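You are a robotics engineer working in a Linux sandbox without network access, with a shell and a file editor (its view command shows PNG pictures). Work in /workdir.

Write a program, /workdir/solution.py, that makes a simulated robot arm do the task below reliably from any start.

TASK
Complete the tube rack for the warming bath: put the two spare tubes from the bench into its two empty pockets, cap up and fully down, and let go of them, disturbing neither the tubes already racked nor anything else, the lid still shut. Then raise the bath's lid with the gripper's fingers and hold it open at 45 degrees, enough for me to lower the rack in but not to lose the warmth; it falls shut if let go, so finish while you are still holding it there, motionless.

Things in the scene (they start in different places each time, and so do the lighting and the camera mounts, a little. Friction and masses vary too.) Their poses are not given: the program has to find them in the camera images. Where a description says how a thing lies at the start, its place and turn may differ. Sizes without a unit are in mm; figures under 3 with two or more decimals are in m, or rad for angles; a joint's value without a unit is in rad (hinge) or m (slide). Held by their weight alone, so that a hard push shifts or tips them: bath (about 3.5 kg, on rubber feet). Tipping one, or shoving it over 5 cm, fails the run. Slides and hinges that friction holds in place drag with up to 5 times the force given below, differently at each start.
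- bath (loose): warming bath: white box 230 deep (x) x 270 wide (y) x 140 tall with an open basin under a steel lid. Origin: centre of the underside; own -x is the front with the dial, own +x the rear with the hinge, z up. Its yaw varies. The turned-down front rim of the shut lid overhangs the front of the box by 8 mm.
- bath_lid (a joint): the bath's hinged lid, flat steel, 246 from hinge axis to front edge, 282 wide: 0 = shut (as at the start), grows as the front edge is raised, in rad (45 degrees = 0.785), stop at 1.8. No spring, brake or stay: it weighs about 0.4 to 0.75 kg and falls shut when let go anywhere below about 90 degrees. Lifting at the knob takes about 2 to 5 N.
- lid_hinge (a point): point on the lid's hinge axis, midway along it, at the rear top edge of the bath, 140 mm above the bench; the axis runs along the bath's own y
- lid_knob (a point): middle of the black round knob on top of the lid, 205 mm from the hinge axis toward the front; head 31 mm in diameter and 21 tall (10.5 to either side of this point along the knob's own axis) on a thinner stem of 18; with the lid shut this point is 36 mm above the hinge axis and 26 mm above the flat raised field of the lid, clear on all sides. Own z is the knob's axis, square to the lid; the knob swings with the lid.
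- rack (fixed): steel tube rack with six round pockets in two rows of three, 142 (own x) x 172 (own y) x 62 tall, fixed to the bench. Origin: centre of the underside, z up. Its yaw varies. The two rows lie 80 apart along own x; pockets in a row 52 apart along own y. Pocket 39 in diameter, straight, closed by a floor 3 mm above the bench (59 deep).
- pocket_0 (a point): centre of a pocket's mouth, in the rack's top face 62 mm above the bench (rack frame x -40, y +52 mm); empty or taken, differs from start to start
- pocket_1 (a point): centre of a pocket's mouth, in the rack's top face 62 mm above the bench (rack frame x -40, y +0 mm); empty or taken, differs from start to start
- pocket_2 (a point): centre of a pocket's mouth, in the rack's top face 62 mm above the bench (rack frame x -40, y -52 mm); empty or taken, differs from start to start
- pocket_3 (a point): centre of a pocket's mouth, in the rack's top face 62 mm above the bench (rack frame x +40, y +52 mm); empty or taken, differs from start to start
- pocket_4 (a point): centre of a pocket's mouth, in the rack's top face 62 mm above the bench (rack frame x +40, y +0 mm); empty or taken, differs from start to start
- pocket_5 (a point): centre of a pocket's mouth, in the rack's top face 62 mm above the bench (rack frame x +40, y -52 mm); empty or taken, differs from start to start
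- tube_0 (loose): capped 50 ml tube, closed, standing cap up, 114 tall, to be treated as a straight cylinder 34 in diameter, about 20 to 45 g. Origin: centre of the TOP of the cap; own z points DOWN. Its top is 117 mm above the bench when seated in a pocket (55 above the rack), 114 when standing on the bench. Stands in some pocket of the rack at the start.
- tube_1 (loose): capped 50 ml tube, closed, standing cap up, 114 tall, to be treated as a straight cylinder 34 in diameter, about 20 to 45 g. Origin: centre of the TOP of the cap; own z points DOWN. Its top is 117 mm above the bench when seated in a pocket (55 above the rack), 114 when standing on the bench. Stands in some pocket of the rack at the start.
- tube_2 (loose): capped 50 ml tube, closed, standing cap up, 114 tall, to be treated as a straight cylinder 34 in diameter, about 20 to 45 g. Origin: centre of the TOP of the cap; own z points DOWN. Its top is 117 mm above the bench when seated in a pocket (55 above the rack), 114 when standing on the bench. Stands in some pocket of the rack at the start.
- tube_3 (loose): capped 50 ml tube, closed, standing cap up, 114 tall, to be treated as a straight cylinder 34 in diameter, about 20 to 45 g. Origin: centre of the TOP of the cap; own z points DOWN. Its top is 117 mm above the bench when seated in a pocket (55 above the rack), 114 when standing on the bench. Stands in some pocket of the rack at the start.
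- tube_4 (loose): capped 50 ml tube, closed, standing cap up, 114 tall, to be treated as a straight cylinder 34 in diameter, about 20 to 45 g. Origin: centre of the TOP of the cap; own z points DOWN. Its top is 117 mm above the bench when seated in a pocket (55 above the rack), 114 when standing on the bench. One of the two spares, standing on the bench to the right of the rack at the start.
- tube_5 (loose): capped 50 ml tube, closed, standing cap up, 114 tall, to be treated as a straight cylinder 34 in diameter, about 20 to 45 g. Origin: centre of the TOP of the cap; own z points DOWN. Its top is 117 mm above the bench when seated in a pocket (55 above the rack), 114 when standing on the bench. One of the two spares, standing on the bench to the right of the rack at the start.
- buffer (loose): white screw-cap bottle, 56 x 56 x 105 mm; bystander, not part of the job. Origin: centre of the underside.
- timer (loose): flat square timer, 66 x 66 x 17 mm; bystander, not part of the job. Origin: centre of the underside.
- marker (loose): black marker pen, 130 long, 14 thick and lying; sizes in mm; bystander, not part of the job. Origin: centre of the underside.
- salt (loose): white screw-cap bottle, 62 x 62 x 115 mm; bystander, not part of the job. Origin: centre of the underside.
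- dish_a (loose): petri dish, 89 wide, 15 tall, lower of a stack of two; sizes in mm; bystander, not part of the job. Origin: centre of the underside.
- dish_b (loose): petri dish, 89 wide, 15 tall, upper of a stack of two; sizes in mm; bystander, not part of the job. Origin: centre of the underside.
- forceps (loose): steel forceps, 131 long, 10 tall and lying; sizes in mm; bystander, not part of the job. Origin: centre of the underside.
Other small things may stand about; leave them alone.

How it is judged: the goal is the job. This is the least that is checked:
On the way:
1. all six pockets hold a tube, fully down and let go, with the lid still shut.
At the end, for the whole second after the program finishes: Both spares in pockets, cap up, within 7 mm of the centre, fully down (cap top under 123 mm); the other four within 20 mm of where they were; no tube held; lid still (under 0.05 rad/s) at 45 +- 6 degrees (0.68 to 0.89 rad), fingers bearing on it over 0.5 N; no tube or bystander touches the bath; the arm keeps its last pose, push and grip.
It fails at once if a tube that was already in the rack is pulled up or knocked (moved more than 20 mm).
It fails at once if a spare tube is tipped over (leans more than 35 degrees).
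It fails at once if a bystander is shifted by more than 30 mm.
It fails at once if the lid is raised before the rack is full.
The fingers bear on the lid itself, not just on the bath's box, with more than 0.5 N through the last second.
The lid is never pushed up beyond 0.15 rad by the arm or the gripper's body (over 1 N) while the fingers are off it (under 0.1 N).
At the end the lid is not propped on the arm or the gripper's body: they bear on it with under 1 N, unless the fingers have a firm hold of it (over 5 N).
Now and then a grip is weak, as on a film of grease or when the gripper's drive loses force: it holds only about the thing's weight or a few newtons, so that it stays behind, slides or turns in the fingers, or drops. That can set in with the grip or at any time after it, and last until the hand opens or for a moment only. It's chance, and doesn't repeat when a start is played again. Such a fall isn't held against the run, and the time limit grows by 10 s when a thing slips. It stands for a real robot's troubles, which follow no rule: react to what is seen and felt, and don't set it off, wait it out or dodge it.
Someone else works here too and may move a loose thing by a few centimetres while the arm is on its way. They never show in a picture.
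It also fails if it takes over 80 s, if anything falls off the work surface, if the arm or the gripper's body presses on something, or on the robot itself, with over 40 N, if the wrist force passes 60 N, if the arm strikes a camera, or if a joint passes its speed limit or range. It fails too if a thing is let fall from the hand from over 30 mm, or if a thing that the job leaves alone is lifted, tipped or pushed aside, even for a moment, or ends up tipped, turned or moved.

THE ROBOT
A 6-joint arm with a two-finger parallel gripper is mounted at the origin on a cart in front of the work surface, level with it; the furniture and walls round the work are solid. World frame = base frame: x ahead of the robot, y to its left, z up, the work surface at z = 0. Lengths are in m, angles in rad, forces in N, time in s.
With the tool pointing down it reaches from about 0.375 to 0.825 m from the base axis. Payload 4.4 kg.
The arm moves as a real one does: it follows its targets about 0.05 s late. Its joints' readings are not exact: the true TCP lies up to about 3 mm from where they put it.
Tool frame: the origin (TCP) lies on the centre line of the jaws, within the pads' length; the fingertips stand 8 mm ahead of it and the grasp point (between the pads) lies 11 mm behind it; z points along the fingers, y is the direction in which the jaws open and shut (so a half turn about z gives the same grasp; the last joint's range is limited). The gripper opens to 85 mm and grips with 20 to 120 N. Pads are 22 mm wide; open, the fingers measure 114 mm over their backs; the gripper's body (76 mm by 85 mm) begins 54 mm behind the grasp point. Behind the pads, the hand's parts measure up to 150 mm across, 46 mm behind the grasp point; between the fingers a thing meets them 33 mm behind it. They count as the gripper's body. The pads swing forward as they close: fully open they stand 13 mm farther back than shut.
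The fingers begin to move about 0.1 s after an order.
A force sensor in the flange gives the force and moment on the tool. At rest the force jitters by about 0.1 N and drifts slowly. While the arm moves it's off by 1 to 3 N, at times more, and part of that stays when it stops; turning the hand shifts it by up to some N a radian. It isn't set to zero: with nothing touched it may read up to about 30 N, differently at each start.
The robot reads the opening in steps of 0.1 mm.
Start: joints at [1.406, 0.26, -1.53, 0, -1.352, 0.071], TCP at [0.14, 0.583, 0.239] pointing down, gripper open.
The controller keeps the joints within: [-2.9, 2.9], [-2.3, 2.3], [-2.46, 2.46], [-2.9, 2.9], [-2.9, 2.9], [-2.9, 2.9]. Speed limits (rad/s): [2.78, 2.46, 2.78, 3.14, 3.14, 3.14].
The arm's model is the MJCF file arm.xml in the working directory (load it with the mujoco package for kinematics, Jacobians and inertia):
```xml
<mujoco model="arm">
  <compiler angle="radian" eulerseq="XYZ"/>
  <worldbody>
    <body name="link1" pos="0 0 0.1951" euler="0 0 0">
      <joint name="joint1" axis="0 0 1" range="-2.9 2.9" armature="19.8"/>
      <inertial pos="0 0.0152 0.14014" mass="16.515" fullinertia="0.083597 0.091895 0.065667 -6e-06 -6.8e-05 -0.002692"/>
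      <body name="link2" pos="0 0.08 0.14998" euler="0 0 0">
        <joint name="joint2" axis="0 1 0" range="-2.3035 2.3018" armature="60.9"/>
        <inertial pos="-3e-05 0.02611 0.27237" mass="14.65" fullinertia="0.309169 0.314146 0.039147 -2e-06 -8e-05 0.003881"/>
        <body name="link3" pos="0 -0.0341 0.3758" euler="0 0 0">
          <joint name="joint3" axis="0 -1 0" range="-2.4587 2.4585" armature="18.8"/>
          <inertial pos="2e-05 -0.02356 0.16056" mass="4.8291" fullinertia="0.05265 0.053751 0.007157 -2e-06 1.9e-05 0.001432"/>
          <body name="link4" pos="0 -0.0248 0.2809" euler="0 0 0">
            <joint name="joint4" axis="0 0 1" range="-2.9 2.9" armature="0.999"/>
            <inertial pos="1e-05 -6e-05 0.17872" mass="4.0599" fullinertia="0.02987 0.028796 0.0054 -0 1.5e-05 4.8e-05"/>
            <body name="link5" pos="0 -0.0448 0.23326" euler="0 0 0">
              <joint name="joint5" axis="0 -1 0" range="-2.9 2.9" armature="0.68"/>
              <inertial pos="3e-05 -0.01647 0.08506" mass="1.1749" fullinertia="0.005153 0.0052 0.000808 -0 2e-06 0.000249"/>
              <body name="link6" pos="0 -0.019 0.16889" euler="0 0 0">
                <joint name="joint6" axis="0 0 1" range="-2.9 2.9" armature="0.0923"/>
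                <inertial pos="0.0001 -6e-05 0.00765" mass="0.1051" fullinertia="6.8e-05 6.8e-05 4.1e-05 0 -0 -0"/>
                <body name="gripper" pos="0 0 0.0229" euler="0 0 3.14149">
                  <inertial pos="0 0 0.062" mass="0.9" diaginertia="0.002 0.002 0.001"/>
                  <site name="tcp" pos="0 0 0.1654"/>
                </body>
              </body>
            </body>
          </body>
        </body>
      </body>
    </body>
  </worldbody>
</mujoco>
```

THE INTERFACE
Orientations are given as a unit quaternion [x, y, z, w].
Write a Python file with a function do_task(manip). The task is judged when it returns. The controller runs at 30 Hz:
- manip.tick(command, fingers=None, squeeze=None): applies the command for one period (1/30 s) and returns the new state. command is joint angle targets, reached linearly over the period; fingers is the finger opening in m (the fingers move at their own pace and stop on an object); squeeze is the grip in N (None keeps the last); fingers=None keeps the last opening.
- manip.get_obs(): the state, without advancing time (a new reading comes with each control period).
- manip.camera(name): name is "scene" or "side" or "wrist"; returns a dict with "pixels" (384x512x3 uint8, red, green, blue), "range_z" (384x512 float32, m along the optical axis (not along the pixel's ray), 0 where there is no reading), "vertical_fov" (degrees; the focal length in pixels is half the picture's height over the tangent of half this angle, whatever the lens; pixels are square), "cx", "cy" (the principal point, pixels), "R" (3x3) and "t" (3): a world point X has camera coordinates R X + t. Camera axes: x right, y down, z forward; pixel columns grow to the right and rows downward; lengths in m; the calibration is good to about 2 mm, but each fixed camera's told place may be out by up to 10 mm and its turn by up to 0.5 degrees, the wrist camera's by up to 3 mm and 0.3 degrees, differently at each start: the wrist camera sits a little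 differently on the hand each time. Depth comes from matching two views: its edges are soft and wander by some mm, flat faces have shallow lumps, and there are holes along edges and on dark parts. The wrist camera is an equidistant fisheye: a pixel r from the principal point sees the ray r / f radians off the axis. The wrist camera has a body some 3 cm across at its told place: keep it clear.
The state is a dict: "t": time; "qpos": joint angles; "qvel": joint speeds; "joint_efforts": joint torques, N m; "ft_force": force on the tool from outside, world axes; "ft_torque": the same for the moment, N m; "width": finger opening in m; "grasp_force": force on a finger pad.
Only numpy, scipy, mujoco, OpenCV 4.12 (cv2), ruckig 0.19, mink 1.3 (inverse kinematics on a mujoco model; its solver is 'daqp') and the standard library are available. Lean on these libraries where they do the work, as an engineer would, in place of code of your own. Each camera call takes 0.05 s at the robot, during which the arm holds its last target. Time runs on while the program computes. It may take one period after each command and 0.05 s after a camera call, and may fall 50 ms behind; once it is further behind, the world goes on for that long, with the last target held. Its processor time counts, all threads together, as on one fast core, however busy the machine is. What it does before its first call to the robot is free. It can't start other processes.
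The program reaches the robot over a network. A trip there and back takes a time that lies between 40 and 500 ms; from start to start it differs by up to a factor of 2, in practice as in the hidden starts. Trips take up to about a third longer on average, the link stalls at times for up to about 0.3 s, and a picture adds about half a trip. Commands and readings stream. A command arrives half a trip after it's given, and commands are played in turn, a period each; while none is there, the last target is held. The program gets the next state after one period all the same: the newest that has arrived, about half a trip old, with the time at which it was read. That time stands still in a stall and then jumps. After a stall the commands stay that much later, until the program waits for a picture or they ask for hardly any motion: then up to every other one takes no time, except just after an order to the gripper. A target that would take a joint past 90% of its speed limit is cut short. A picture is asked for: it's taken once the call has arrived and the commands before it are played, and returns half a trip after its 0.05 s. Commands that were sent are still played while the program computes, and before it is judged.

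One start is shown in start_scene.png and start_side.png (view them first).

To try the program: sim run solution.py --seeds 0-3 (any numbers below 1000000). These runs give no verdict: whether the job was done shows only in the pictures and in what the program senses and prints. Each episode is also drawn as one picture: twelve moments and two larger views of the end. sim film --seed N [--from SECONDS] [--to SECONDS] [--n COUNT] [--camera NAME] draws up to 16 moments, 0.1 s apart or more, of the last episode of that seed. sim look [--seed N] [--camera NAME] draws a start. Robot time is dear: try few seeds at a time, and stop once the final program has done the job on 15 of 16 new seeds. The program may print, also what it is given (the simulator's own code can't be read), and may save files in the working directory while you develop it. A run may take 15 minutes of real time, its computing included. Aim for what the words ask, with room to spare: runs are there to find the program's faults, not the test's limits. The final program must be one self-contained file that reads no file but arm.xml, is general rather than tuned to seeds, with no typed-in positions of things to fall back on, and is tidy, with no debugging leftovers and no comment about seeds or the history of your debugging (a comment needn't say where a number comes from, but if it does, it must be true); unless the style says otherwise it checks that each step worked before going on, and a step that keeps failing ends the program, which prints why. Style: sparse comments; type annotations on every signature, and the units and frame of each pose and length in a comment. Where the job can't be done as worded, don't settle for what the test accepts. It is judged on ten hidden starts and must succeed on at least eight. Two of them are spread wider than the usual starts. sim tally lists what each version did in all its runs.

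View /workdir/start_scene.png

View /workdir/start_side.png

```bash
cd /workdir; ls -la; sim --help; sim run --help; sim look --help; sim film --help; nproc; python -V
```

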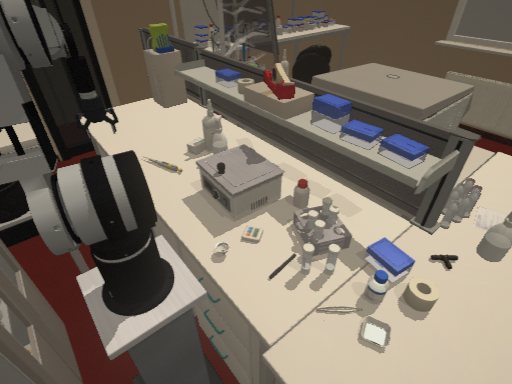

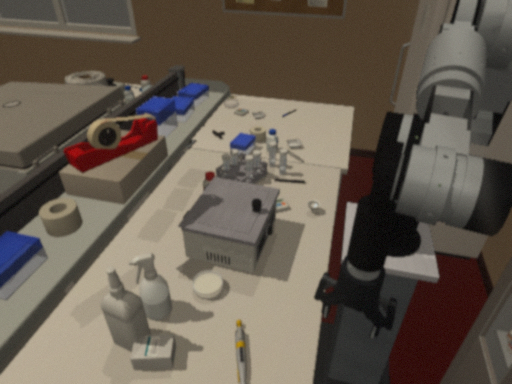

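```text
total 588
drwxr-xr-x  3 agent agent   4096 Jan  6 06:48 .
drwxr-xr-x 23 root  root    4096 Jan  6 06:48 ..
-rw-r--r--  1 agent agent   2074 Jan  1  1970 arm.xml
drwxr-xr-x  2 agent agent   4096 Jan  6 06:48 pics
-rw-r--r--  1 agent agent 270781 Jan  1  1970 start_scene.png
-rw-r--r--  1 agent agent 308104 Jan  1  1970 start_side.png
usage: sim [-h] {run,look,film,tally} ...

positional arguments:
  {run,look,film,tally}

options:
  -h, --help            show this help message and exit
usage: sim run [-h] [--seeds SEEDS] [--film] program

positional arguments:
  program

options:
  -h, --help     show this help message and exit
  --seeds SEEDS
  --film
usage: sim look [-h] [--seed SEED] [--camera CAMERA]

options:
  -h, --help       show this help message and exit
  --seed SEED
  --camera CAMERA
usage: sim film [-h] [--seed SEED] [--from START] [--to STOP] [--n N]
                [--camera CAMERA]

options:
  -h, --help       show this help message and exit
  --seed SEED
  --from START
  --to STOP
  --n N
  --camera CAMERA
4
Python 3.13.15
```

```bash
cd /workdir; for s in 0 1 2 3; do sim look --seed $s; done; sim look --seed 0 --camera wrist; ls -la pics; python -c "import matplotlib, PIL; print('ok')"
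```

```text
picture: /workdir/pics/look_1.png
picture: /workdir/pics/look_2.png
picture: /workdir/pics/look_3.png
picture: /workdir/pics/look_4.png
picture: /workdir/pics/look_5.png
total 1292
drwxr-xr-x 2 agent agent   4096 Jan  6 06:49 .
drwxr-xr-x 3 agent agent   4096 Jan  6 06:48 ..
-rw-r--r-- 1 agent agent 260151 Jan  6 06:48 look_1.png
-rw-r--r-- 1 agent agent 273136 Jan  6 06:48 look_2.png
-rw-r--r-- 1 agent agent 271476 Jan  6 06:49 look_3.png
-rw-r--r-- 1 agent agent 273031 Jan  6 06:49 look_4.png
-rw-r--r-- 1 agent agent 228624 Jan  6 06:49 look_5.png
Traceback (most recent call last):
  File "<string>", line 1, in <module>
    import matplotlib, PIL; print('ok')
    ^^^^^^^^^^^^^^^^^^^^^^
ModuleNotFoundError: No module named 'matplotlib'
```

```bash
cd /workdir; python -c "
import cv2,numpy as np
im=[cv2.imread(f'pics/look_{i}.png') for i in range(1,6)]
print([i.shape for i in im])
cv2.imwrite('m.png',np.vstack([np.hstack(im[0:2]),np.hstack(im[2:4])]))"
```

View /workdir/m.png

View /workdir/pics/look_5.png

```text
[(384, 512, 3), (384, 512, 3), (384, 512, 3), (384, 512, 3), (384, 512, 3)]
```

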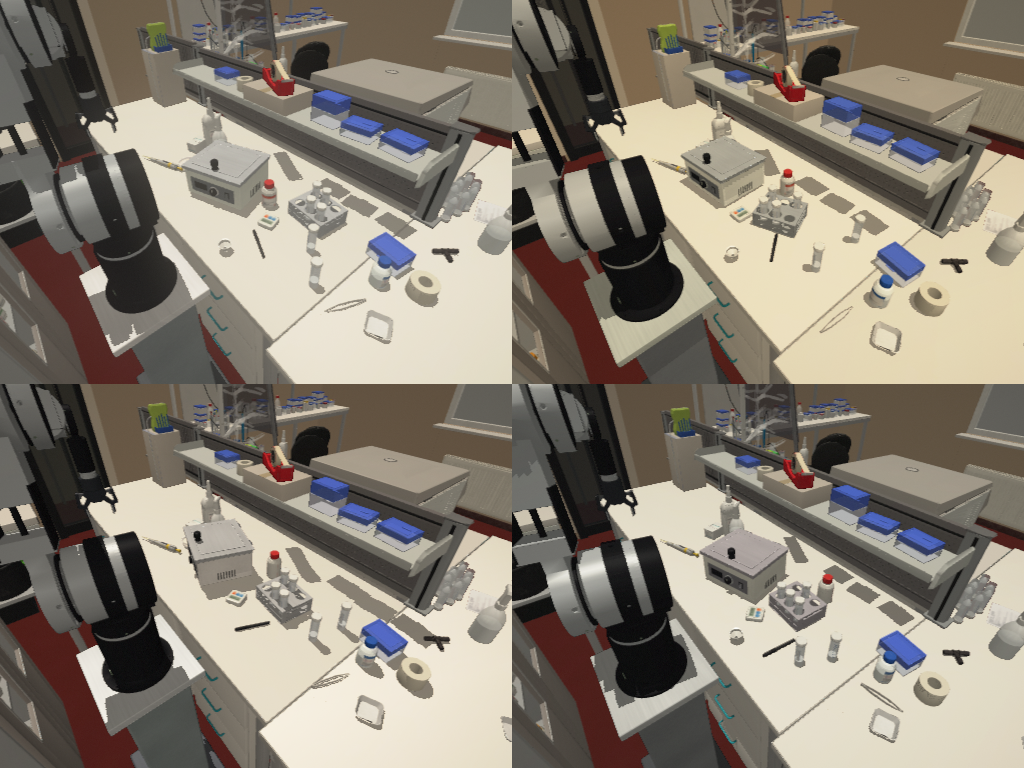

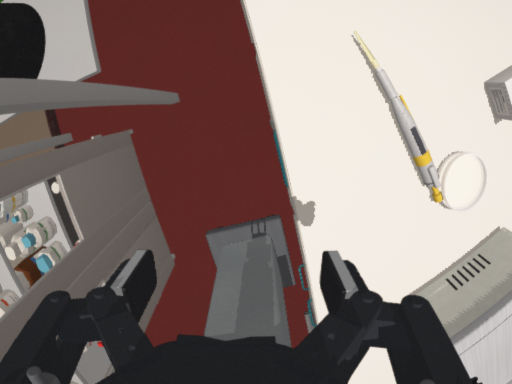

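```bash
cd /workdir; mkdir -p data; cat > probe0.py <<'E'
import pickle, numpy as np, time
def do_task(manip):
    o=manip.get_obs(); print(o)
    d={'obs':o}
    for n in ('scene','side','wrist'):
        d[n]=manip.camera(n); print(n,{k:v for k,v in d[n].items() if k not in('pixels','range_z')}, manip.get_obs()['t'])
    pickle.dump(d,open(f'data/p0_{int(time.time()*1000)}.pkl','wb'))
E
sim run probe0.py --seeds 0; ls data pics
```

```text
seed 0: ran (1.86 s)
  peaks (forces smoothed over 0.04 s; joint_speed as a share of its limit): {'wrist_N': 0.03, 'joint_speed': 0.0}
  printed:
    {'t': 0.0, 'qpos': array([ 1.40619556e+00,  2.60503411e-01, -1.53043970e+00,  7.92604835e-05,
           -1.35170009e+00,  7.12888156e-02]), 'qvel': array([ 0.00038029, -0.00021916, -0.00052735, -0.00034631, -0.00132337,
            0.00020954]), 'joint_efforts': array([ 6.02053201e-03, -7.24446249e+01,  4.66568975e+01, -1.32340909e+00,
            8.95316491e-04,  2.48107760e-03]), 'ft_force': array([  5.6106288 ,  10.63342316, -17.80140149]), 'ft_torque': array([ 0.27707846, -0.33953429, -0.11410835]), 'grasp_force': 0.0, 'width': 0.085375}
    scene {'vertical_fov': 65.27364665122691, 'cx': 253.89895869636592, 'cy': 192.56807663149382, 'R': array([[ 0.76702748, -0.64093535, -0.02950802],
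           [-0.41041939, -0.45477238, -0.7904037 ],
           [ 0.49317824,  0.61837202, -0.61187521]]), 't': array([-0.35156587,  0.28745894,  0.95561871])} 0.1417
    side {'vertical_fov': 54.78682581494067, 'cx': 256.55037994376187, 'cy': 187.97877859165726, 'R': array([[-0.9694748 , -0.24501407, -0.00931265],
           [-0.12987814,  0.54537717, -0.82806727],
           [ 0.20796704, -0.80158084, -0.56055139]]), 't': array([0.45354044, 0.15961753, 1.30022505])} 0.3333
    wrist {'vertical_fov': 65.70646984690485, 'cx': 255.55667290115315, 'cy': 195.30342798176855, 'R': array([[ 9.72360386e-01, -2.33484921e-01, -2.66179948e-04],
           [-2.22703041e-01, -9.27799901e-01,  2.99317054e-01],
           [-7.01329804e-02, -2.90984767e-01, -9.54153672e-01]]), 't': array([-0.01246325,  0.53317762,  0.55896326])} 0.5167
1 run
data:
p0_1799218165130.pkl

pics:
look_1.png
look_2.png
look_3.png
look_4.png
look_5.png
```

```bash
cd /workdir; cat > util.py <<'E'
import numpy as np, cv2, pickle, glob, mujoco
def cloud(c, fish=False):
    z=c['range_z'];h,w=z.shape;f=h/2/np.tan(np.radians(c['vertical_fov'])/2)
    u,v=np.meshgrid(np.arange(w)-c['cx'],np.arange(h)-c['cy'])
    x,y=u/f,v/f
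    if fish:
        r=np.hypot(x,y)+1e-9; s=np.tan(r)/r; x=x*s;y=y*s
    P=np.dstack([x*z,y*z,z])
    return (P-c['t'])@c['R'], z>0
def top(cs,x0=0.1,x1=1.1,y0=-0.7,y1=0.7,res=0.002,zmax=0.25):
    H=int((x1-x0)/res);W=int((y1-y0)/res)
    im=np.zeros((H,W,3),np.uint8);hm=np.full((H,W),-1.0)
    for c,fish in cs:
        P,ok=cloud(c,fish);col=c['pixels'][ok];P=P[ok]
        i=((x1-P[:,0])/res).astype(int);j=((y1-P[:,1])/res).astype(int)
        k=(i>=0)&(i<H)&(j>=0)&(j<W)&(P[:,2]<0.45)&(P[:,2]>-0.05)
        o=np.argsort(P[k,2]);i,j,z,col=i[k][o],j[k][o],P[k,2][o],col[k][o]
        m=z>hm[i,j]
        hm[i[m],j[m]]=z[m];im[i[m],j[m]]=col[m][:,::-1]
    hc=cv2.applyColorMap(np.clip((hm+0.01)/zmax*255,0,255).astype(np.uint8),cv2.COLORMAP_TURBO);hc[hm<-0.5]=0
    return im,hc
E
python -c "
from util import *
d=pickle.load(open(glob.glob('data/p0*')[0],'rb'))
a,b=top([(d['scene'],0),(d['side'],0)],res=0.002)
e,g=top([(d['scene'],0)],res=0.002)
cv2.imwrite('m.png',np.vstack([np.hstack([a,b]),np.hstack([e,g])]))
m=mujoco.MjModel.from_xml_path('arm.xml');D=mujoco.MjData(m);D.qpos[:]=d['obs']['qpos'];mujoco.mj_forward(m,D)
p=D.site_xpos[0];R=D.site_xmat[0].reshape(3,3);print(p,R)
for n in ('scene','side','wrist'):
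  c=d[n];C=-c['R'].T@c['t'];print(n,C)
print(R.T@(C-p),R.T@c['R'].T)
ims=[]
for n in ('scene','side','wrist'):
  z=d[n]['range_z'];h=cv2.applyColorMap(np.clip(z/(0.8 if n=='wrist' else 2)*255,0,255).astype(np.uint8),cv2.COLORMAP_TURBO);h[z==0]=0
  ims.append(np.vstack([d[n]['pixels'][...,::-1],h]))
cv2.imwrite('m2.png',np.hstack(ims))
"
```

View /workdir/m.png

View /workdir/m2.png

```text
[0.14011056 0.58309113 0.23872734] [[ 2.33624870e-01  9.72326776e-01 -2.48460603e-04]
 [ 9.72326237e-01 -2.33625002e-01 -1.02366776e-03]
 [-1.05338618e-03 -2.43051613e-06 -9.99999445e-01]]
scene [-0.08365095 -0.68553047  0.80155399]
side [0.1900229  1.06630752 0.86524068]
wrist [0.1700608  0.65442196 0.37374438]
[ 0.07621173  0.01245643 -0.13509742] [[ 1.44333995e-04 -9.54468452e-01 -2.98311839e-01]
 [ 9.99999955e-01  2.16396510e-04 -2.08539001e-04]
 [ 2.63597538e-04 -2.98311796e-01  9.54468440e-01]]
```

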